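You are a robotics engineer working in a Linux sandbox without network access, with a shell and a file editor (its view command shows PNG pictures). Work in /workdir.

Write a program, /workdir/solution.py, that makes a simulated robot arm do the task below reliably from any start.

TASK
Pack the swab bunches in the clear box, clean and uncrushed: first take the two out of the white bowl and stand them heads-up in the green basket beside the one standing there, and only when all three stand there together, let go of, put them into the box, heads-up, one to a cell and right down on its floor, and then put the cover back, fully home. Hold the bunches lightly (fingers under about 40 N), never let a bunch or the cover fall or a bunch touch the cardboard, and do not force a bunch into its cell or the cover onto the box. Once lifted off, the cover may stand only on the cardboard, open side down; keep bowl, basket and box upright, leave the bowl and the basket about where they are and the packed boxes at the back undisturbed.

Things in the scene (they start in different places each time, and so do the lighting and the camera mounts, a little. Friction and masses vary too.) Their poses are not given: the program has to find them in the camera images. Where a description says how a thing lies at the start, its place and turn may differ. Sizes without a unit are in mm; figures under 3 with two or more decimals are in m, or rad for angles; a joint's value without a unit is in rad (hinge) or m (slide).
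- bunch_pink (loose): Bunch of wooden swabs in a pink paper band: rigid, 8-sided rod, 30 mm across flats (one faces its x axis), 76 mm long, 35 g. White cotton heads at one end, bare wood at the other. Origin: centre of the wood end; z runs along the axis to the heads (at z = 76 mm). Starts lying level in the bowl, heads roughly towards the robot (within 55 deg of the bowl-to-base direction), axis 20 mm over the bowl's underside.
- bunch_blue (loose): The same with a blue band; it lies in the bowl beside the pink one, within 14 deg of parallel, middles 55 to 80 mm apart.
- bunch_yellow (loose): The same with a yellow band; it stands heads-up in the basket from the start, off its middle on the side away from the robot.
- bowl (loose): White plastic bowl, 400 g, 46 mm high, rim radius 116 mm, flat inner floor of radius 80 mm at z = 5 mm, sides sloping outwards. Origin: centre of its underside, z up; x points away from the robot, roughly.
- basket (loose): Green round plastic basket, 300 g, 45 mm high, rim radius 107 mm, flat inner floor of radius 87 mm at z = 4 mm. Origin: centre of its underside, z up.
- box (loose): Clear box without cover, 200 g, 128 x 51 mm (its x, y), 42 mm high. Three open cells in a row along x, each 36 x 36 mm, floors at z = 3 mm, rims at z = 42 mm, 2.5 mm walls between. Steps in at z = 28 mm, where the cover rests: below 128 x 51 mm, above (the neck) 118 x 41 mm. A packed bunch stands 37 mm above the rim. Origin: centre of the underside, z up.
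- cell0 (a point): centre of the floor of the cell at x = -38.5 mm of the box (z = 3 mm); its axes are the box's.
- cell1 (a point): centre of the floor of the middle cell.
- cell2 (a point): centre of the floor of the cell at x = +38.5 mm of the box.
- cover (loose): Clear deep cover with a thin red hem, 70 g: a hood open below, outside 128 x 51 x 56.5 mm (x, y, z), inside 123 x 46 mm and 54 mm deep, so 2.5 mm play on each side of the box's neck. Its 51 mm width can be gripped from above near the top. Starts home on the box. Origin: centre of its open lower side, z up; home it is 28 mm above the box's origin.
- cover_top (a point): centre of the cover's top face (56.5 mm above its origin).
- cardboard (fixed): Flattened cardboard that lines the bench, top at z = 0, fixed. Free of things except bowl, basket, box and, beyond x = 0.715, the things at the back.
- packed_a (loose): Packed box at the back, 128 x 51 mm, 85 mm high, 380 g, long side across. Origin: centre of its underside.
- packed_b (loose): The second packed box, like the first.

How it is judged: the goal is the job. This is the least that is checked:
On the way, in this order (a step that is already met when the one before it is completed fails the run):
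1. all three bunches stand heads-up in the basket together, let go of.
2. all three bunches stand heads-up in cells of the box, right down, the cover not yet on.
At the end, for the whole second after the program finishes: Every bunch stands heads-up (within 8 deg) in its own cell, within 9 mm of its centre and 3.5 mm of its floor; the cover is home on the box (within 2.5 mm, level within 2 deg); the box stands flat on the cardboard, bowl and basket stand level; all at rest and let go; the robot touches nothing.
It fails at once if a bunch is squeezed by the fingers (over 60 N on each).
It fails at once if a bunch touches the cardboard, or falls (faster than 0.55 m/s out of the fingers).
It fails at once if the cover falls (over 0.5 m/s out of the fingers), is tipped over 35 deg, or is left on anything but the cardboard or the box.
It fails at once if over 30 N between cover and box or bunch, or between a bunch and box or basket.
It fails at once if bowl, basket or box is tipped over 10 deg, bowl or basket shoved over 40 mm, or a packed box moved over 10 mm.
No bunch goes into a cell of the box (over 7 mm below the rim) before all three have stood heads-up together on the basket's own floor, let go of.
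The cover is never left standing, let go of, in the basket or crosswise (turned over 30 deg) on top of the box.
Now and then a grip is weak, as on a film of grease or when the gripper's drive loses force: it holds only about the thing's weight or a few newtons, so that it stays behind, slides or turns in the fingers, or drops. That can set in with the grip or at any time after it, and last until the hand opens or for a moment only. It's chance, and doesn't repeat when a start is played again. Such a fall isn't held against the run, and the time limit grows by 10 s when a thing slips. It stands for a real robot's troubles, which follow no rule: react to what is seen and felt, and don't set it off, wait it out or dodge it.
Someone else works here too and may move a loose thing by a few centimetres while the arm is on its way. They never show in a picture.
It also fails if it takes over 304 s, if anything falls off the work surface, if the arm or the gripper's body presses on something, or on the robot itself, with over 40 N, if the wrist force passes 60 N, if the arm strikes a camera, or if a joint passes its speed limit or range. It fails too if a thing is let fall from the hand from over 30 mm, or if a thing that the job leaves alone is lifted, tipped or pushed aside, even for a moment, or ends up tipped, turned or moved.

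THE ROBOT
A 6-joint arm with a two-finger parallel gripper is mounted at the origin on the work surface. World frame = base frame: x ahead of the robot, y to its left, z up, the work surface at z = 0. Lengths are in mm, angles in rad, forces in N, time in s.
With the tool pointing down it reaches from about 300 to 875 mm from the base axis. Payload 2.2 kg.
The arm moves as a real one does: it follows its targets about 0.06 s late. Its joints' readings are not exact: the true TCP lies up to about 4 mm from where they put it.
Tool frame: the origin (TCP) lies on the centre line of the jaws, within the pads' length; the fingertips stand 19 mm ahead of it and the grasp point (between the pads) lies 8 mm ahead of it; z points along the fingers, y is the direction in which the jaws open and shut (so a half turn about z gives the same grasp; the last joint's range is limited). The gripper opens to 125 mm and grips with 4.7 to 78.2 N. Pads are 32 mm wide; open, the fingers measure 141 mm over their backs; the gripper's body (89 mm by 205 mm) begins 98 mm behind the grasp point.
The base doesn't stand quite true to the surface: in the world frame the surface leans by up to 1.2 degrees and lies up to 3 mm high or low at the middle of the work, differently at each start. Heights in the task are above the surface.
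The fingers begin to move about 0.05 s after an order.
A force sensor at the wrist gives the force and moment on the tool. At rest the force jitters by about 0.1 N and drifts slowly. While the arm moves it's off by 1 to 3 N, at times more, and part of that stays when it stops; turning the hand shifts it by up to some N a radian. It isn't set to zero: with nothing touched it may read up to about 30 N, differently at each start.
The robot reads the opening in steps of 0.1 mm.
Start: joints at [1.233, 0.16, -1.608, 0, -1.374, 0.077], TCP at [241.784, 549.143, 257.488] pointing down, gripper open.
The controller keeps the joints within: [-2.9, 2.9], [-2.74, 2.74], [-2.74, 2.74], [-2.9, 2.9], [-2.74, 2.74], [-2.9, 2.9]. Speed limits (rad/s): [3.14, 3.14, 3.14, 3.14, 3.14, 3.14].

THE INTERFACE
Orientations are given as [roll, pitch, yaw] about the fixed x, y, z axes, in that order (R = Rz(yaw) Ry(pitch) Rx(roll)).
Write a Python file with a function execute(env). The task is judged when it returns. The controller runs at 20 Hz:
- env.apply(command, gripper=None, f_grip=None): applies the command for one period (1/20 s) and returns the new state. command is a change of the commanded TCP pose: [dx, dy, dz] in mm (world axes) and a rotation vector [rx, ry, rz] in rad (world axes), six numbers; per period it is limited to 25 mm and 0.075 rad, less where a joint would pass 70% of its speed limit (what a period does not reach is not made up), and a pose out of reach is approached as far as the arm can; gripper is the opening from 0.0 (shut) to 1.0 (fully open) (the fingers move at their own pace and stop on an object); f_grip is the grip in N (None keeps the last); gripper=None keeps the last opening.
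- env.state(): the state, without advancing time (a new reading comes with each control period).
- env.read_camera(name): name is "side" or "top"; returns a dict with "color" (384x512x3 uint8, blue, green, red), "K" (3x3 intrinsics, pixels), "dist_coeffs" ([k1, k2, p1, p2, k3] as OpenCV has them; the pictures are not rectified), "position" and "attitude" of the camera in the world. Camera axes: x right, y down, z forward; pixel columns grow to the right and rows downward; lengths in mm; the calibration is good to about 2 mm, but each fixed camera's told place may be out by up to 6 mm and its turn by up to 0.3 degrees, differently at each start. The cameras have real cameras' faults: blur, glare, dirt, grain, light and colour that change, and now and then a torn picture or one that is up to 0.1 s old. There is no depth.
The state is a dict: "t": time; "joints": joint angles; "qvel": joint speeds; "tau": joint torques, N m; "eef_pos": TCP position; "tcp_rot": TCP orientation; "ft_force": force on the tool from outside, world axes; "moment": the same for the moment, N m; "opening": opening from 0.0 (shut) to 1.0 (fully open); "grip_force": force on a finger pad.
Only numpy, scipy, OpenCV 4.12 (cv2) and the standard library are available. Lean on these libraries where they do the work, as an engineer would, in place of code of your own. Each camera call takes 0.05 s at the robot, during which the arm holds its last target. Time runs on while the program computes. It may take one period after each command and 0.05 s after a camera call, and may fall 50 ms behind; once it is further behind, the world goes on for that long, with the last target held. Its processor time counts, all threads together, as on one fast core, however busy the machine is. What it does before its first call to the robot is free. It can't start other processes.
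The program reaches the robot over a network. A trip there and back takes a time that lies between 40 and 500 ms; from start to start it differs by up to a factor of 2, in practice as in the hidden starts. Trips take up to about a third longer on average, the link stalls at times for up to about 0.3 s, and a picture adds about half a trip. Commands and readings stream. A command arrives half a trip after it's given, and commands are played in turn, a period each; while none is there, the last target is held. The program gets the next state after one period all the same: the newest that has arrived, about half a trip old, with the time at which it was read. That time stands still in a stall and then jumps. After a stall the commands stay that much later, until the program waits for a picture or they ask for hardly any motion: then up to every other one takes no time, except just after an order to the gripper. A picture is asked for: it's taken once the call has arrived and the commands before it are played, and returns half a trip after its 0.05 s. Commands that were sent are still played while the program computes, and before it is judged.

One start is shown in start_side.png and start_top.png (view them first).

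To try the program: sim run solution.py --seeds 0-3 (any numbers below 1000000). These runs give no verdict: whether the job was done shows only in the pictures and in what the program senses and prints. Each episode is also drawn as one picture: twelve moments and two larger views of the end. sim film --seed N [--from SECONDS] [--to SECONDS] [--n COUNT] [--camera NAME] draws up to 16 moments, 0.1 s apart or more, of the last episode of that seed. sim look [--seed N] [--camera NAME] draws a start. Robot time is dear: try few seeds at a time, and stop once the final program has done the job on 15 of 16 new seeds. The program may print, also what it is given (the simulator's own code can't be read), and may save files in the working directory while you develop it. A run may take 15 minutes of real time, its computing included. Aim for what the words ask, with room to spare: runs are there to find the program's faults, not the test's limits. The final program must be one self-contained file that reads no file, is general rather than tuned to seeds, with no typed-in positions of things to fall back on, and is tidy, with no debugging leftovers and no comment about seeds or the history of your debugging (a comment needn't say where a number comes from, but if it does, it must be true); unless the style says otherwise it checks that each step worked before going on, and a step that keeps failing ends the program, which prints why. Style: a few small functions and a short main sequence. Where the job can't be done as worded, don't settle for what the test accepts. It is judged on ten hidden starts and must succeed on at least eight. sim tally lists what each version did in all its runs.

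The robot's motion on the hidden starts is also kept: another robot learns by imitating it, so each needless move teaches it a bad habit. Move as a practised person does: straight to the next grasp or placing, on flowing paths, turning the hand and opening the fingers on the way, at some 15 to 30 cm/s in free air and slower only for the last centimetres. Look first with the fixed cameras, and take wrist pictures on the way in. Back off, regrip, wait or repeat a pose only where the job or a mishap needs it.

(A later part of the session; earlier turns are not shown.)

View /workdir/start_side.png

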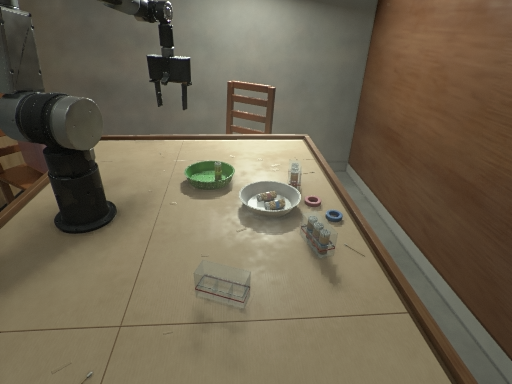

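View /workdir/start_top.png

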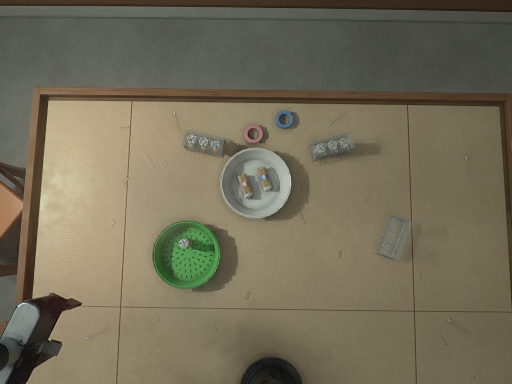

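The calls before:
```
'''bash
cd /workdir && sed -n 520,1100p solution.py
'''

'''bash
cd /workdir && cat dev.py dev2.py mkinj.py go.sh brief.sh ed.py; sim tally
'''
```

```text
        poses = np.array(poses)
        joints = np.r_[[self.joints], self.calibration.joints_for(poses[1:])]
        steps, joint_steps = np.diff(poses, axis=0), np.abs(np.diff(joints, axis=0)).max(1)
        if not (np.abs(joints) < JOINT_RANGE - 0.03).all() or joint_steps.max() > 1:
            raise Mishap("the way there is out of reach")
        times = np.max([np.linalg.norm(steps[:, :3], axis=1) / speeds, np.linalg.norm(steps[:, 3:], axis=1) / 1.25,
                        joint_steps / 1.4], axis=0)
        times = np.r_[0, np.cumsum(times + 1e-6)]
        ticks = np.arange(-3, times[-1] / PERIOD + 5) * PERIOD
        path = np.array([np.interp(ticks, times, column) for column in np.c_[joints, poses[:, 3:]].T]).T
        return convolve1d(path, np.hanning(11) / np.hanning(11).sum(), axis=0, mode="nearest")

    def move(self, *legs, opening=None):
        """Follow the legs, and set a new opening half way."""
        path = self.plan(legs)
        for i, row in enumerate(path):
            if opening is not None and i == len(path) // 2:
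                self.opening = opening
            self.follow(row)

    def travel(self, goal, height, opening=None):
        """Draw clear, then go up, over at no less than `height`, and down to a pose in one movement."""
        start, legs = self.pose(), []
        if start[2] < 100:
            start = start + 25 * UP if self.held_width else backed_off(start, 25) + 8 * UP
            legs = [(start, NEAR)]
        self.move(*legs, (at_height(start, max(start[2], height)), FAST), (at_height(goal, max(goal[2], height)), FAST),
                  (goal, FAST), opening=opening)

    def lower(self, *legs, feel=()):
        """Follow the legs down until something is touched, and say whether it was.

        Within each (top, bottom) range of heights in `feel` the command stays so little ahead of the
        arm that the delay of the link cannot build up much force.
        """
        path, rest, i = self.plan(legs), self.state["ft_force"][2], 0
        heights = [self.calibration.hand(row[:6])[2, 3] for row in path]
        for _ in range(len(path) + 200):
            z, here = self.hand()[2, 3], np.r_[self.joints, self.turn]
            top = max([top for top, bottom in feel if z > bottom], default=-np.inf)
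            if self.state["ft_force"][2] - rest > (3 if z < top + 1 else 5):
                touch = np.r_[self.state["joints"], self.turn]
                for row in np.linspace(here, touch, 2 + int(abs(z - self.pose()[2]) / 12))[1:]:
                    self.send(row)
                return True
            if i == len(path) and z < heights[-1] + 1:
                break
            if i < len(path) and (heights[i] > min(z, top) - 2.5 or z < self.pose()[2] + 1):
                if i > 0 and heights[i] < heights[i - 1] - 0.5:
                    self.force = LIGHT
                self.follow(path[i])
                i += 1
            else:
                self.follow(here)
        return False

    def wait_for(self, condition, periods=40):
        for _ in range(periods):
            if condition():
                return True
            self.send()
        return False

    def grip(self, width):
        """Close on something of the given width; if the grip has no force, let go and close once more."""
        for _ in range(2):
            self.opening, self.force = 0.0, FIRM
            closed = self.wait_for(lambda: self.width() < width + 4)
            firm = self.wait_for(lambda: self.state["grip_force"] > 0.7 * FIRM, 10)
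            if not closed or self.width() < width - 3:
                break
            if firm:
                self.held_width = width
                return
            self.release(width + 12)
        raise Mishap(f"poor grip: {self.width():.0f} mm, {self.state['grip_force']:.0f} N")

    def release(self, opening):
        self.opening, self.held_width = opening, None
        self.wait_for(lambda: self.width() > opening - 6)

    def wrench_at_rest(self):
        """The mean force and moment on the tool once the arm has settled."""
        readings = []
        for _ in range(14):
            self.send()
            readings.append(np.r_[self.state["ft_force"], self.state["moment"]])
        return np.mean(readings[-6:], axis=0)


# ------------------------------------------------------------------------------------------- scene

class Scene:
    """What is believed about the things, and the looks that keep it true."""

    def __init__(self, robot):
        self.robot, self.calibration = robot, robot.calibration
        self.basket, self.bowl = Thing("basket", BASKET), Thing("bowl", BOWL)
        self.box, self.cover = Thing("box", CLOSED_BOX), Thing("cover", COVER)
        self.bunches = [Thing(name, shape) for name, shape in BUNCHES.items()]
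        self.things = []  # those found so far; the cover counts as one once it has been taken off
        self.held = self.in_hand = self.taken_from = self.taken_at = self.parked_at = self.dropped = None

    def find_all(self):
        top, side = self.robot.picture("top"), self.robot.picture("side")
        for dish in (self.basket, self.bowl):
            self.find([top], dish, [MIDDLE], (260, 540), step=6)
            self.sight_near(side, dish, dish.pose, 28)
            self.align(dish)
        for _ in range(2):
            poses = fan(np.array([BACK_X + 70, 0, 0, np.pi / 2, 0]), 0.4, 0.2)
            self.find([top], Thing("packed box", PACKED_BOX), poses, (90, 450), step=5, least=0)
        self.find([top, side], self.box, fan(MIDDLE, 1.05, 0.15), (200, 480), step=4)
        self.align(self.box)
        outwards = np.arctan2(self.bowl.pose[1], self.bowl.pose[0])
        lying = np.r_[self.bowl.pose[:2], BOWL_FLOOR + BUNCH_WIDTH / 2, outwards, -np.pi / 2]
        for bunch in self.bunches[:2]:
            self.find([top], bunch, fan(lying, 1.2, 0.2), 66)
        self.find([top], self.bunches[2], [np.r_[self.basket.pose[:2], BASKET_FLOOR + HALF_BUNCH, self.box.pose[3:]]], 75)

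    def support(self, pose):
        """The thing under a place (None for the cardboard), the height of its floor, and its colour."""
        if distance(pose, self.basket.pose) < 100:
            return self.basket, BASKET_FLOOR, GREEN
        if distance(pose, self.bowl.pose) < 105:
            return self.bowl, BOWL_FLOOR, WHITE
        if self.box.gap(np.r_[pose[:2], 1]) < 0:
            return self.box, CELL_FLOOR, CARDBOARD
        return None, 0.0, CARDBOARD

    def bunches_in(self, container):
        return [bunch for bunch in self.bunches if bunch is not self.held and self.support(bunch.pose)[0] is container]

    def standing_in(self, container):
        return [bunch for bunch in self.bunches_in(container) if bunch.is_round()]

    def cell(self, index):
        """The pose of a bunch that stands in the cell -1, 0 or 1."""
        return compose(self.box.pose, [index * CELL_PITCH, 0, CELL_FLOOR + HALF_BUNCH, 0, 0])

    def gap(self, poses, points, ignore):
        """For each pose, how far the points that move with it keep from the things."""
        transforms = placed(poses)
        points = points @ transforms[:, :3, :3].transpose(0, 2, 1) + transforms[:, None, :3, 3]
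        return np.min([thing.gap(points) for thing in self.things if thing not in ignore], axis=(0, 2))

    def take(self, thing):
        """Note that a thing is in the hand, centred between the jaws."""
        hand = self.robot.pose()
        x, _, z = moved(np.linalg.inv(placed(hand)), thing.pose[:3])
        pitch = thing.pose[4] * np.sign(np.cos(thing.pose[3] - hand[3]))
        self.held, self.in_hand = thing, np.array([x, 0, z, 0, pitch - hand[4]])
        self.taken_from, self.taken_at = thing.pose.copy(), self.robot.state["joints"]

    def let_go(self, opening, z):
        """Open the hand, and note that what it held stands there with its origin at height z."""
        self.held.put(at_height(compose(self.robot.pose(), self.in_hand), z) * [1, 1, 1, 1, 0])
        self.held = None
        self.robot.release(opening)

    # Seeing things

    def ground(self, view, thing, pose):
        """The colour against which a view shows a thing; seen from the side, pale ground shines."""
        if thing not in self.bunches:
            return 0
        under, _, colour = self.support(pose)
        return colour * 1.5 if view.name == "side" and under is not self.basket else colour

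    def clear_for(self, view, thing):
        """Where a view shows a thing unspoilt by the robot and by other things."""
        others, behind = [other for other in self.things if other is not thing], []
        if thing is self.cover:
            others = [other for other in others if other.shape is PACKED_BOX]
        elif thing is self.box and self.cover is not self.held and self.cover.pose[2] > 0:
            others = [other for other in others if other is not self.cover]
        elif thing in self.bunches:
            others, eye = [other for other in others if other in self.bunches or other.shape is PACKED_BOX], view.camera()[:3, 3]
            behind = [other for other in others if view.name == "side" and distance(other.pose, eye) > distance(thing.pose, eye)]
        clear = view.free_of(self.robot.solids() + [other.solid() for other in others if other not in behind])
        if behind:
            clear *= np.maximum(view.free_of([other.solid() for other in behind]), 1 - view.free_of([thing.solid()]))
        return clear

    def scores(self, views, thing, poses, reach, step=3.0):
        return sum(match(view, self.clear_for(view, thing), thing.shape, poses, reach,
                         self.ground(view, thing, poses[0]), step) for view in views)

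    def sight(self, view, thing, pose):
        free = [0, 1] if thing.is_round() else [0, 1, 3]
        return Sighting(view, thing.shape, *fit(view, self.clear_for(view, thing), thing.shape, pose, free))

    def sight_near(self, view, thing, pose, reach):
        poses = [pose] if thing.is_round() else fan(pose, 0.08, 0.04)
        start, score = best_of(self.scores([view], thing, poses, reach, 2), poses, 2)
        if score > FAINT:
            thing.sightings.append(self.sight(view, thing, start))

    def find(self, views, thing, poses, reach, step=3.0, least=FAINT):
        """Search for a thing about the given poses, and take the best match for it."""
        pose, score = best_of(self.scores(views, thing, poses, reach, step), poses, step)
        if score < least:
            raise Mishap(f"{thing.name} is not to be seen")
        thing.put(pose)
        for view in views:
            self.sight_near(view, thing, pose, 8)
        thing.merge()
        if thing not in self.things:
            self.things.append(thing)

    def check(self, view, thing):
        """Whether a view shows a thing "there" or "gone", or it is "hidden" or too "faint" to tell."""
        thing.merge()
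        if view.share_in(self.clear_for(view, thing), thing.solid()) < 0.4:
            return "hidden"
        scores = self.scores([view], thing, [thing.pose], 54)
        unseen = thing in self.bunches and not thing.sightings
        columns = 5 if unseen else 2
        rows, middle = columns + (view.name == "side"), scores.shape[1] // 2
        pose, score = best_of(scores[:, middle - rows:middle + rows + 1, middle - columns:middle + columns + 1], [thing.pose])
        if scores.max() > max(CLEAR_MATCH, 1.25 * score + 2):
            return "gone"
        if score < FAINT:
            return "faint"
        if unseen and view.name == "top" and thing.is_round() and score < 1.5 * CLEAR_MATCH:
            if self.scores([view], thing, lying_poses(pose, pose[2] - HALF_BUNCH), 60).max() > score + 2:
                return "gone"
        thing.sightings.append(self.sight(view, thing, pose))
        if thing is self.cover and view.name == "top" and self.parked_at is not None:
            self.centred(thing.sightings[-1], self.parked_at)
            self.parked_at = None
            self.align(thing)
        thing.merge()
        return "there"

    def confirm(self, view, things, vital=False):
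        """Object if one of the things has gone. A vital one that stays faint in new pictures is doubted once."""
        for thing in things:
            verdict = self.check(view, thing)
            for _ in range(2):
                if verdict == "faint" and vital:
                    view = self.robot.picture(view.name)
                    verdict = self.check(view, thing)
            doubt = verdict == "faint" and (vital or view.name == "top") and not thing.doubted
            if verdict == "gone" or doubt:
                thing.doubted = doubt
                raise Mishap(f"{thing.name} is not where it was")

    def look(self, *cameras):
        """Take pictures with the arm at rest, and learn from the hand and from what it holds."""
        for _ in range(2):
            self.robot.send()
        views = [self.robot.picture(name) for name in cameras]
        if self.held not in self.bunches:
            for view in views:
                self.see_fingers(view)
        if self.held:
            self.see_held(views)
        return views

    def glance(self, things):
        """Confirm things from above, without waiting for the arm."""
        if things:
            self.confirm(self.robot.picture("top"), things)

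    def see_held(self, views):
        """Measure how the held thing sits in the hand, for it may have slid or swung."""
        thing, hand, free = self.held, np.r_[self.robot.hand()[:3, 3], self.robot.turn], [0, 2, 4]
        thing.put(compose(hand, self.in_hand))
        views = [view for view in views if view.share_in(self.clear_for(view, thing), thing.solid()) > 0.15]
        if not views:
            return
        slanted = abs(self.in_hand[4]) > 0.6
        turns = np.arange(-1, 8) * 0.22 * -np.sign(self.in_hand[4]) if slanted else np.arange(-2, 3) * 0.15
        guesses = [compose(np.array([0, 0, 0, 0, turn]), self.in_hand) - UP * slide
                   for slide in (0, 6, 12, 18) for turn in sorted(turns, key=abs)]
        scores = self.scores(views, thing, [compose(hand, guess) for guess in guesses], 3).max((1, 2))
        slipped = scores.max() > (1.25 * scores[0] + 2 if slanted else 1.15 * scores[0] + 1)
        if slanted and not slipped:
            return
        guess = guesses[scores.argmax() if slipped else 0]
        info = np.diag(np.array([5, 5, 0.15] if slipped else [1.5, 3, 0.05])**-2)
        total = info @ guess[free]
        for view in views:
            pose, weight = fit(view, self.clear_for(view, thing), thing.shape, guess, free, self.robot.hand())
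            weight = np.linalg.inv(2 * np.linalg.inv(weight) + np.diag([0.3, 0.5, 0.005])**2)
            info, total = info + weight, total + weight @ pose[free]
        self.in_hand[free] = np.linalg.solve(info, total)
        thing.put(compose(hand, self.in_hand))

    # Calibrating

    def see_fingers(self, view):
        """Calibrate with the fingers, if the view shows them."""
< truncated lines 295-302 >
...seen = Sighting(view, shape, *fit(view, clear, shape, start, [0, 1]), jitter=0.35)

        def mismatch():
            x, y, z = self.calibration.hand(joints)[:3, 3]
            return view.on_level(seen.pixel, z + shape.level) - [x, y]

        self.calibration.observe(mismatch, seen.cov[:2, :2] + 0.2 * np.eye(2))

    def align(self, thing):
        """Calibrate with the latest sightings of a thing from above and from the side."""
        latest = {seen.view.name: seen for seen in thing.sightings}
        if len(latest) == 2:
            top, side = latest["top"], latest["side"]
            slack = 1.0 if thing.is_round() else 0.3
            self.calibration.observe(lambda: top.xy() - side.xy(), (top.cov + side.cov)[:2, :2] + slack * np.eye(2))
        for each in self.things:
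            each.merge()

    def centred(self, seen, joints):
        """Calibrate with the sighting of a thing that is midway between the jaws at the given joints."""
        across = self.calibration.hand(joints)[:2, 1]
        self.calibration.observe(lambda: across @ (seen.xy() - self.calibration.hand(joints)[:2, 3]),
                                 across @ seen.cov[:2, :2] @ across + 0.02)

    # Taking stock after a mishap

    def survey(self):
        """Find again, from a clear view, whatever is not where it was."""
        top, side = self.look("top", "side")
        astray = lambda thing: thing is not self.held and (thing is self.dropped or self.check(top, thing) != "there")
        for container in (self.basket, self.bowl, self.box):
            if astray(container):
                self.find_container(top, side, container)
        if self.cover in self.things and astray(self.cover):
            self.find_cover(top, side)
        missing = [bunch for bunch in self.bunches if astray(bunch)]
        self.things = [thing for thing in self.things if thing not in missing]
        for bunch in missing:
            self.find_bunch(top, bunch)
        self.dropped = None

    def find_container(self, top, side, container):
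        """Find a dish or the box near where it was, and move the bunches in it along."""
        inside, before, shape = self.bunches_in(container), container.pose.copy(), container.shape
        to_local = np.linalg.inv(placed(before))
        if container is self.box and inside:
            shape = Shape(60, *box_layers(), heads_layer([moved(to_local, bunch.pose[:3])[0] for bunch in inside]))
        others = [other.solid() for other in self.things if other is not container and other not in inside]
        poses = [before] if container.is_round() else fan(before, 0.5, 0.1)
        pose, _ = best_of(match(top, top.free_of(self.robot.solids() + others), shape, poses, 75), poses)
        for bunch in inside:
            turn = pose[3] - before[3]
            bunch.put(np.r_[moved(placed(pose) @ to_local, bunch.pose[:3]), bunch.pose[3] + turn, bunch.pose[4]])
        self.find([top, side], container, [pose] if container.is_round() else fan(pose, 0.1, 0.05), 9, least=0)

    def find_cover(self, top, side):
        """The cover stands on the cardboard, or rests on the box or on the bunches in it."""
        results = []
        for around, z, reach in ((self.cover, 0, 120), (self.box, SHOULDER, 6), (self.box, CELL_RIM, 30),
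                                 (self.box, CELL_FLOOR + 2 * HALF_BUNCH, 45)):
            poses = fan(at_height(around.pose, z), 0.6, 0.1)
            results.append(best_of(self.scores([top, side], self.cover, poses, reach), poses))
        self.find([top, side], self.cover, [max(results, key=lambda result: result[1])[0]], 3, least=CLEAR_MATCH)

    def find_bunch(self, top, bunch):
        """A bunch lies or stands in a dish, or about where it was last."""
        results, clear = [], self.clear_for(top, bunch)
        for around, reach, ground in ((self.basket, 84, GREEN), (self.bowl, 84, WHITE), (bunch, 210, CARDBOARD)):
            for poses in (lying_poses(around.pose, 3), [np.r_[around.pose[:2], 3 + HALF_BUNCH, bunch.pose[3], 0]]):
                scores = match(top, clear, bunch.shape, poses, reach, ground)
                for k in range(len(poses)):
                    pose, score = best_of(scores[k:k + 1], poses[k:])
                    if np.array_equal(self.support(pose)[2], ground):
                        results.append((pose, score))
        pose, _ = max(results, key=lambda result: result[1])
        under, floor, _ = self.support(pose)
        z = floor + HALF_BUNCH if pose[4] == 0 else (CELL_RIM if under is self.box else floor) + BUNCH_WIDTH / 2
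        self.find([top], bunch, [at_height(pose, z)], 12)


def lying_poses(place, floor):
    """A bunch lying at a place, in all directions."""
    return [np.r_[place[:2], floor + BUNCH_WIDTH / 2, yaw, -np.pi / 2] for yaw in np.radians(np.arange(-180, 180, 15))]


# ---------------------------------------------------------------------------------------- planning

def edge_points(blocks):
    """Points along the edges and diagonals of the hand's blocks."""
    return np.concatenate([np.linspace(block, np.roll(block, step, 0), 6).reshape(-1, 3)
                           for block in blocks for step in (1, 2)])


def comfortable(robot, *pose_sets):
    """Joint vectors for the first set of poses, and whether all sets keep off limits and singularities."""
    joints = robot.calibration.joints_for(np.concatenate(pose_sets)).reshape(len(pose_sets), -1, 6)
    elbow, wrist = joints[..., 2], joints[..., 4]
    good = (np.abs(joints) < JOINT_RANGE - 0.12).all(-1) & (elbow < -0.55) & (wrist < -0.22) & (wrist > -2.1)
    return joints[0], good.all(0)


def lying_grasp(scene, bunch):
    """A grasp of a lying bunch near its heads, leaning over them as far as the arm allows, and its opening.

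    The quarter turn that stands the bunch up then leaves the hand leaning the other way, above the basket's rim.
    """
    point, yaw = moved(placed(bunch.pose), [0, 0, 15]) + [0, 0, 7], bunch.pose[3]
    grasps = np.array([np.r_[point, turn] for lean in np.radians(np.arange(33, 14, -3))
                       for turn in ([wrap(yaw), -lean], [wrap(yaw + np.pi), lean])])
    joints, good = comfortable(scene.robot, grasps, np.array([backed_off(grasp, 60) for grasp in grasps]))
    room = scene.gap(grasps, edge_points(hand_blocks(BUNCH_WIDTH)), (bunch, scene.support(bunch.pose)[0]))
    good &= np.abs(joints[:, 5]) < 2.5
    if not good.any():
        raise Mishap(f"{bunch.name} is out of reach")
    best = np.where(good, np.minimum(room, 3), -np.inf).argmax()
    return grasps[best], BUNCH_WIDTH + np.clip(room[best] + 2, 10, 20)


def standing_yaw(scene, bunch):
    """The yaw nearest to the box's that puts the pads on the flats of a standing bunch and has room."""
    nearest = scene.box.pose[3] + wrap(bunch.pose[3] - scene.box.pose[3], np.pi / 4)
    grasps = np.array([np.r_[bunch.pose[:2], bunch.pose[2] + 21, nearest + k * np.pi / 4, 0] for k in (0, 1, -1, 2)])
    room = scene.gap(grasps, edge_points(hand_blocks(56)[-2:]), (bunch, scene.support(bunch.pose)[0]))
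    return grasps[np.minimum(room, 4).argmax(), 3]


def basket_place(scene):
    """The hand pose that stands the held bunch in the basket, clear of the others and with little travel."""
    robot, basket, others = scene.robot, scene.basket.pose, scene.bunches_in(scene.basket)
    spots = basket[:2] + circle(48, 12)
    room = np.array([min([distance(spot, other.pose) for other in others] + [72]) for spot in spots])
    yaws = np.arctan2(basket[1], basket[0]) + np.arange(-2.2, 2.3, 0.2)
    offsets = [hand_for(np.array([0, 0, BASKET_FLOOR + HALF_BUNCH, yaw, 0]), scene.in_hand) for yaw in yaws]
    spots = np.repeat(spots[room > room.max() - 8], len(yaws), axis=0)
    hands = np.pad(spots, ((0, 0), (0, 3))) + np.resize(offsets, (len(spots), 5))
    joints, good = comfortable(robot, hands * [1, 1, 0, 1, 1] + CARRY_Z * UP, hands)
    gap = scene.gap(hands, edge_points(hand_blocks(52)), (scene.held, scene.basket))
    in_line = sum(np.abs(spots[:, 0] - other.pose[0]) < 28 for other in others)  # as the side camera sees them
    cost = np.abs(joints - robot.joints).max(1) + 0.15 * np.maximum(18 - gap, 0) + 0.3 * in_line
    good &= (gap > -3) & (np.abs(hands[:, 4]) < 1.35)
    if not good.any():
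        raise Mishap("there is no way to stand it in the basket")
    return hands[np.where(good, cost, np.inf).argmin()]


def parking_place(scene):
    """Free cardboard near the box where the cover does not hide it from the side camera."""
    box = scene.box.pose
    places = np.array([box + [dx, dy, 0, 0, 0] for dx in (-165, 165) for dy in np.arange(-300, 100, 20)])
    gap = scene.gap(places, edge_points([wall(rectangle(128, 94), 0, 1)[:, ::3].reshape(-1, 3)]), (scene.cover, scene.box))
    cramped = np.maximum(45 - gap, 0) + np.abs(places[:, 0] - np.clip(places[:, 0], 330, BACK_X - 90))
    return places[(np.abs(places[:, 1] - box[1]) + 10 * cramped).argmin()]


# ------------------------------------------------------------------------------------------- steps

def pick_lying(scene, bunch):
    robot = scene.robot
    grasp, opening = lying_grasp(scene, bunch)
    robot.travel(backed_off(grasp, 60), CLEAR_Z, opening)
    top, _ = scene.look("top", "side")
    scene.confirm(top, [bunch], vital=True)
    scene.confirm(top, scene.standing_in(scene.basket))
    grasp, _ = lying_grasp(scene, bunch)
    slow = 4 if bunch in scene.bunches_in(scene.bowl) else 36  # a dropped bunch may lie against something
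    legs = (backed_off(grasp, 38), NEAR), (backed_off(grasp, slow), NEAR), (grasp, 20)
    if robot.lower(*legs, feel=[(grasp[2] + slow - 2, 0)]):
        if robot.pose()[2] > grasp[2] + 8:
            raise Mishap(f"the fingers met something on the way to {bunch.name}")
        robot.move((robot.pose() + 2 * UP, NEAR))
    robot.grip(BUNCH_WIDTH)
    scene.take(bunch)


def stand_in_basket(scene):
    robot = scene.robot
    robot.travel(at_height(basket_place(scene), CARRY_Z), CLEAR_Z)
    top, side = scene.look("top", "side")
    scene.confirm(side, [scene.basket])
    scene.confirm(top, [scene.basket] + scene.standing_in(scene.basket))
    hand = basket_place(scene)
    legs = ((at_height(hand, CARRY_Z - 15), 1.5 * NEAR), (hand + 35 * UP, 1.5 * NEAR), (hand + 6 * UP, NEAR),
            (hand - 7 * UP, FEEL))
    if robot.lower(*legs, feel=[(hand[2] + 6, 0)]) and robot.pose()[2] > hand[2] + 25:
        raise Mishap("the bunch met something on its way down")
    scene.let_go(52, BASKET_FLOOR + HALF_BUNCH)


def grip_from_above(scene, thing, height, width, also=(), yaw=None):
    """Grip a standing thing `height` above its origin, after a last look at it and at the things in `also`."""
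    robot = scene.robot
    grasp = lambda: np.r_[thing.pose[:2], thing.pose[2] + height, thing.pose[3] if yaw is None else yaw, 0]
    robot.travel(grasp() + 55 * UP, CLEAR_Z, opening=width + 26)
    side, = scene.look("side")
    scene.confirm(side, [thing], vital=True)
    scene.confirm(side, also)
    if robot.lower((grasp() + 35 * UP, NEAR), (grasp(), NEAR)):
        raise Mishap(f"the fingers met something on the way to {thing.name}")
    robot.grip(width)


def pick_standing(scene, bunch):
    parked = [scene.cover] if scene.cover in scene.things else []
    unseen = [other for other in scene.standing_in(scene.basket) if other is not bunch and not other.sightings]
    grip_from_above(scene, bunch, 21, BUNCH_WIDTH, unseen + parked, standing_yaw(scene, bunch))
    scene.take(bunch)
    scene.glance([scene.box] + parked + scene.standing_in(scene.box))


def pick_cover(scene):
    robot, box, cover = scene.robot, scene.box, scene.cover
    if cover in scene.things:
        grip_from_above(scene, cover, 43, COVER_WIDTH)
    else:
        grip_from_above(scene, box, 43 + SHOULDER, COVER_WIDTH)
        side, = scene.look("side")
        seen = scene.sight(side, box, box.pose)
        scene.centred(seen, robot.state["joints"])
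        scene.align(box)
        cover.put(np.r_[seen.xy(), SHOULDER, robot.turn])
        box.shape = OPEN_BOX
        scene.things.append(cover)
    scene.take(cover)


def park_cover(scene):
    robot, start, hand = scene.robot, scene.robot.pose(), hand_for(parking_place(scene), scene.in_hand)
    over = max(hand[2] + 80, min(start[2] + 50, 180))
    touched = robot.lower((start + 15 * UP, NEAR), (at_height(start, over), FAST), (at_height(hand, over), FAST),
                          (hand + 30 * UP, FAST), (hand + 5 * UP, NEAR), (hand - 8 * UP, FEEL), feel=[(hand[2] + 5, 0)])
    if touched and robot.pose()[2] > hand[2] + 28:
        raise Mishap("the cover met something on its way down")
    if touched and scene.taken_from[2] == SHOULDER:
        height = lambda joints: scene.calibration.hand(joints)[2, 3]
        scene.calibration.observe(lambda: height(scene.taken_at) - height(robot.joints) - SHOULDER, 0.7**2)
    scene.parked_at = robot.joints
    scene.let_go(COVER_WIDTH + 26, 0)
    scene.glance(scene.standing_in(scene.basket))


def side_of_touch(scene):
    """Lean lightly on what stopped the held thing, lift off, and tell from the moment on which side that was."""
    robot = scene.robot
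    robot.force = FIRM
    robot.move((robot.pose() - 0.9 * UP, FEEL))
    pressed = robot.wrench_at_rest()
    robot.move((robot.pose() + 5 * UP, 20))
    force, moment = np.split(pressed - robot.wrench_at_rest(), 2)
    bottom = compose(scene.in_hand, scene.held.shape.points[:, 2].min() * UP)
    lever = moved(placed(robot.pose() * [0, 0, 0, 1, 1]), bottom[:3] - [0, 0, SENSOR_HEIGHT])
    offset = (1000 * np.array([-moment[1], moment[0]]) + lever[2] * force[:2]) / max(force[2], 1) - lever[:2]
    return offset / np.linalg.norm(offset)


def insert(scene, goal, depth):
    """Carry the held thing over the box and lower it to goal(), which lies `depth` below the rim."""
    robot = scene.robot
    hover = hand_for(goal(), scene.in_hand) + (depth + 62) * UP
    robot.travel(hover, hover[2])
    side, = scene.look("side")
    scene.confirm(side, [scene.box], vital=True)
    scene.confirm(side, scene.standing_in(scene.box))
    nudge = np.zeros(5)
    for _ in range(6):
        hand = hand_for(goal(), scene.in_hand) + nudge
        rim = hand + depth * UP
        legs = ((at_height(rim, min(robot.pose()[2], rim[2] + 48)), NEAR), (rim + 4 * UP, NEAR), (rim - 4 * UP, FEEL),
                (hand + 3 * UP, 70), (hand - 6 * UP, FEEL))
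        touched = robot.lower(*legs, feel=[(rim[2] + 4, rim[2] - 1), (hand[2] + 3, 0)])
        if not touched or robot.pose()[2] < hand[2] + 0.55 * depth:
            return
        if robot.pose()[2] > rim[2] + 20:
            break
        # A bunch must move away from the wall it rests on; the cover must move out over it.
        nudge[:2] += side_of_touch(scene) * (1.8 if scene.held is scene.cover else -2.2)
    raise Mishap(f"{scene.held.name} does not go in")


def put_in_cell(scene):
    packed = scene.standing_in(scene.box)
```

```text
import sys,time,pickle,copy,traceback; sys.path.insert(0,'/workdir')
import numpy as np
import solution as S
from rec import Rec
np.set_printoptions(suppress=True,linewidth=220,precision=2)
def instrument(env,out,lines):
    def P(*a): lines.append('%5.1f '%env.state()['t']+' '.join(str(x) for x in a))
    S.print=lambda *a:(P('!!',*a),print(*a))
    def wrapf(obj,name,after):
        f=getattr(obj,name); f=getattr(f,'orig',f)
        def g(*a,**k):
            t=time.process_time(); r=f(*a,**k); after(r,time.process_time()-t,*a,**k); return r
        g.__name__=name; g.orig=f; setattr(obj,name,g)
    def snap(v): v=copy.copy(v); v.calibration=copy.copy(v.calibration); v.calibration.errors=v.calibration.errors.copy(); return v
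    def fit(r,t,view,clear,shape,pose,free,base=np.eye(4)):
        nm=next((k for k in('BASKET','BOWL','COVER','OPEN_BOX','CLOSED_BOX','PACKED_BOX') if getattr(S,k) is shape),None) or next((k for k,v in S.BUNCHES.items() if v is shape),'fingers')
        out.append((env.state()['t'],nm,snap(view),clear,shape,np.array(pose),list(free),base,r[0].copy(),r[1]))
        P('    fit#%d'%(len(out)-1),view.name,nm,r[0]*[1,1,1,57.3,57.3],'d',((r[0]-pose)*[1,1,1,57.3,57.3])[free],'sd',np.sqrt(np.diag(np.linalg.inv(r[1])))*np.array([1,1,1,57,57])[free],'%dms'%(t*1e3))
    wrapf(S,'fit',fit)
    f=getattr(S.Calibration.observe,'orig',S.Calibration.observe)
    def obs(c,m,cov):
        a=np.atleast_1d(m());f(c,m,cov);P('    observe',a,'->',np.atleast_1d(m()))
    obs.orig=f;S.Calibration.observe=obs
    last=[]
    wrapf(S,'best_of',lambda r,t,sc,*a:last.append(round(float(r[1]),1)))
    def sc(): x=list(last);last.clear();return x[-4:]
    wrapf(S.Scene,'find',lambda r,t,s,v,th,*a,**k:P('  find',th.name,th.pose,sc(),'%dms'%(t*1e3)))
    wrapf(S.Scene,'check',lambda r,t,s,v,th:P('  check',v.name,th.name,r,th.pose*[1,1,1,57.3,57.3],sc()[-1:],'%dms'%(t*1e3)))
    wrapf(S,'side_of_touch',lambda r,t,s:P('  !! side_of_touch',r))
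    wrapf(S.Scene,'see_held',lambda r,t,s,v:P('  held',s.in_hand*[1,1,1,57.3,57.3],'%dms'%(t*1e3)))
    wrapf(S.Scene,'take',lambda r,t,s,v:P('  take',v.name,s.in_hand*[1,1,1,57.3,57.3],'w %.1f'%s.robot.width()))
    wrapf(S.Robot,'lower',lambda r,t,s,*l,**k:P('  lower',r,s.pose()*[1,1,1,57.3,57.3],'last leg z %.1f'%l[-1][0][2],'q',s.joints))
    wrapf(S,'next_step',lambda r,t,s:P('STEP',r and r[0].__name__,r and [x.name for x in r[1:]]))
import io
NAMES={id(getattr(S,k)):k for k in('BASKET','BOWL','COVER','OPEN_BOX','CLOSED_BOX','PACKED_BOX')};NAMES.update({id(v):k for k,v in S.BUNCHES.items()})
class Pk(pickle.Pickler):
    def persistent_id(s,o):
        if isinstance(o,S.Shape): return NAMES.get(id(o))
        if isinstance(o,Rec): return 'env'
        if isinstance(o,np.ndarray) and o.shape==(384,512,3): return 'img'
class Un(pickle.Unpickler):
    def persistent_load(s,k): return None if k in('env','img') else S.BUNCHES.get(k) or getattr(S,k)
snaps=[]
def snapshots(env):
    f=getattr(S.Scene.look,'orig',S.Scene.look)
    def look(s,*cams):
        b=io.BytesIO();Pk(b).dump((s,cams,[],True));snaps.append((b.getvalue(),len(env.pics)));return f(s,*cams)
    look.orig=f;S.Scene.look=look
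def execute(env):
    env=Rec(env); out=[]; lines=[]; instrument(env,out,lines); snaps.clear(); snapshots(env)
    try: S.execute(env)
    except Exception: lines.append(traceback.format_exc()); print(lines[-1])
    k=int(env.pics[0][1]['position'][2]*1000); print('KEY',k)
    pickle.dump(snaps,open('/workdir/runs/%d.snap'%k,'wb'))
    ims={}
    for o in out: o[2].image=ims.setdefault(id(o[2].image),(o[2].image,o[2].image.astype('uint8')))[1]
    out=[o[:3]+(np.packbits(o[3]>0),)+o[4:] for o in out]
    pickle.dump((out,env.log,env.pics),open('/workdir/runs/%d.pkl'%k,'wb'))
    open('/workdir/runs/%d.txt'%k,'w').write('\n'.join(lines)+'\n')
import sys,json; sys.path.insert(0,'/workdir')
import pickle,numpy as np,dev,solution as S
from rec import Rec
ORIG={k:getattr(S,k) for k in('insert','stand_in_basket','put_in_cell','park_cover','put_cover_on','pick_lying','pick_standing','pick_cover')}
class Inj:
    def __init__(s,env): s.env=env;s.count=None;s.open=0;s.plan=None
    def state(s): return s.env.state()
    def read_camera(s,n):
        r=s.env.read_camera(n)
        if s.plan is None: s.plan=json.load(open('/workdir/inject.json')).get(str(int(r['position'][2]*1000)),{});print(s.plan)
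        return r
    def apply(s,c,g=None,f=None):
        if s.count is not None:
            s.count-=1
            if s.count==0: s.open=3;s.w=s.env.state()['opening']+.03;s.count=None
        if s.open: s.open-=1;g=s.w
        return s.env.apply(c,g,f)
def execute(env):
    inj=Inj(env);n={}
    def hook(name):
        def g(scene,*a):
            n[name]=n.get(name,0)+1;what=inj.plan.get(f'{name}{n[name]}')
            if what and what[0]=='drop': inj.count=what[1]
            if what and what[0]=='off':
                goal=a[0];a=(lambda:S.compose(goal(),[what[1],what[2],0,0,0]),a[1])
            if what and what[0]=='shift':
                th=a[0] if what[1]=='arg' else getattr(scene,what[1]);d=np.array([what[2],what[3],0,0,0.])
                for x in [th]+scene.bunches_in(th): x.merge();x.put(x.pose+d)
            return ORIG[name](scene,*a)
        g.__name__=name;setattr(S,name,g)
    for k in ORIG: hook(k)
    dev.execute(inj)
import json,pickle
def mk(P): json.dump({str(int(pickle.load(open(f'/workdir/data/s{s}.pkl','rb'))['top'][0]['position'][2]*1000)):p for s,p in P.items()},open('/workdir/inject.json','w'))
#!/bin/bash
cd /workdir; sim run ${2:-dev.py} --seeds $1 > last.out; grep -v 'KEY\|printed' last.out
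python3 - <<'P'
import re,os
for s,k in re.findall(r'seed (\d+): (?:(?!\nseed \d+:).)*?KEY (\d+)',open('last.out').read(),re.S):
    for e in('txt','pkl','snap'): os.replace(f'runs/{k}.{e}',f'runs/s{s}.{e}')
P
for s in "$@"; do echo; echo == $s; grep '!!\|STEP\|take\|lower\|held \|gone\|faint\|find \|Error' runs/s$s.txt | sed 's/ q \[.*//; s/ +- .*chi2/ X/; s/observe/o/; s/last leg z/>/; s/[0-9]*ms//'| awk '/STEP/{printf "\n%s",$1} {$1="";printf "%s |",$0}' | sed 's/  */ /g'; done
def edit(*pairs):
    s=open('/workdir/solution.py').read()
    for a,b in pairs:
        assert s.count(a)==1,(s.count(a),a)
        s=s.replace(a,b)
    open('/workdir/solution.py','w').write(s)
version 1, probe.py: 2 runs, on seeds 0-1; peak wrist force 0 N, highest fall 0 mm, largest shift of a thing to be left alone 0 mm
version 2, probe.py: 16 runs, on seeds 0-15; peak wrist force 1 N, highest fall 0 mm, largest shift of a thing to be left alone 0 mm
version 3, explore.py: 1 runs, on seeds 0; peak wrist force 30 N, highest fall 0 mm, largest shift of a thing to be left alone 0 mm
version 4, explore.py: 1 runs, on seeds 11; peak wrist force 2 N, highest fall 0 mm, largest shift of a thing to be left alone 0 mm
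version 5, explore.py: 1 runs, on seeds 11; peak wrist force 8 N, highest fall 0 mm, largest shift of a thing to be left alone 0 mm
version 6, dev.py: 6 runs, on seeds 0-5; peak wrist force 22 N, highest fall 0 mm, largest shift of a thing to be left alone 8 mm
version 7, dev.py: 5 runs, on seeds 6-10; peak wrist force 15 N, highest fall 0 mm, largest shift of a thing to be left alone 0 mm
version 8, dev2.py: 4 runs, on seeds 11-14; peak wrist force 64 N, highest fall 80 mm, largest shift of a thing to be left alone 0 mm
The program as it stands hasn't run.
```

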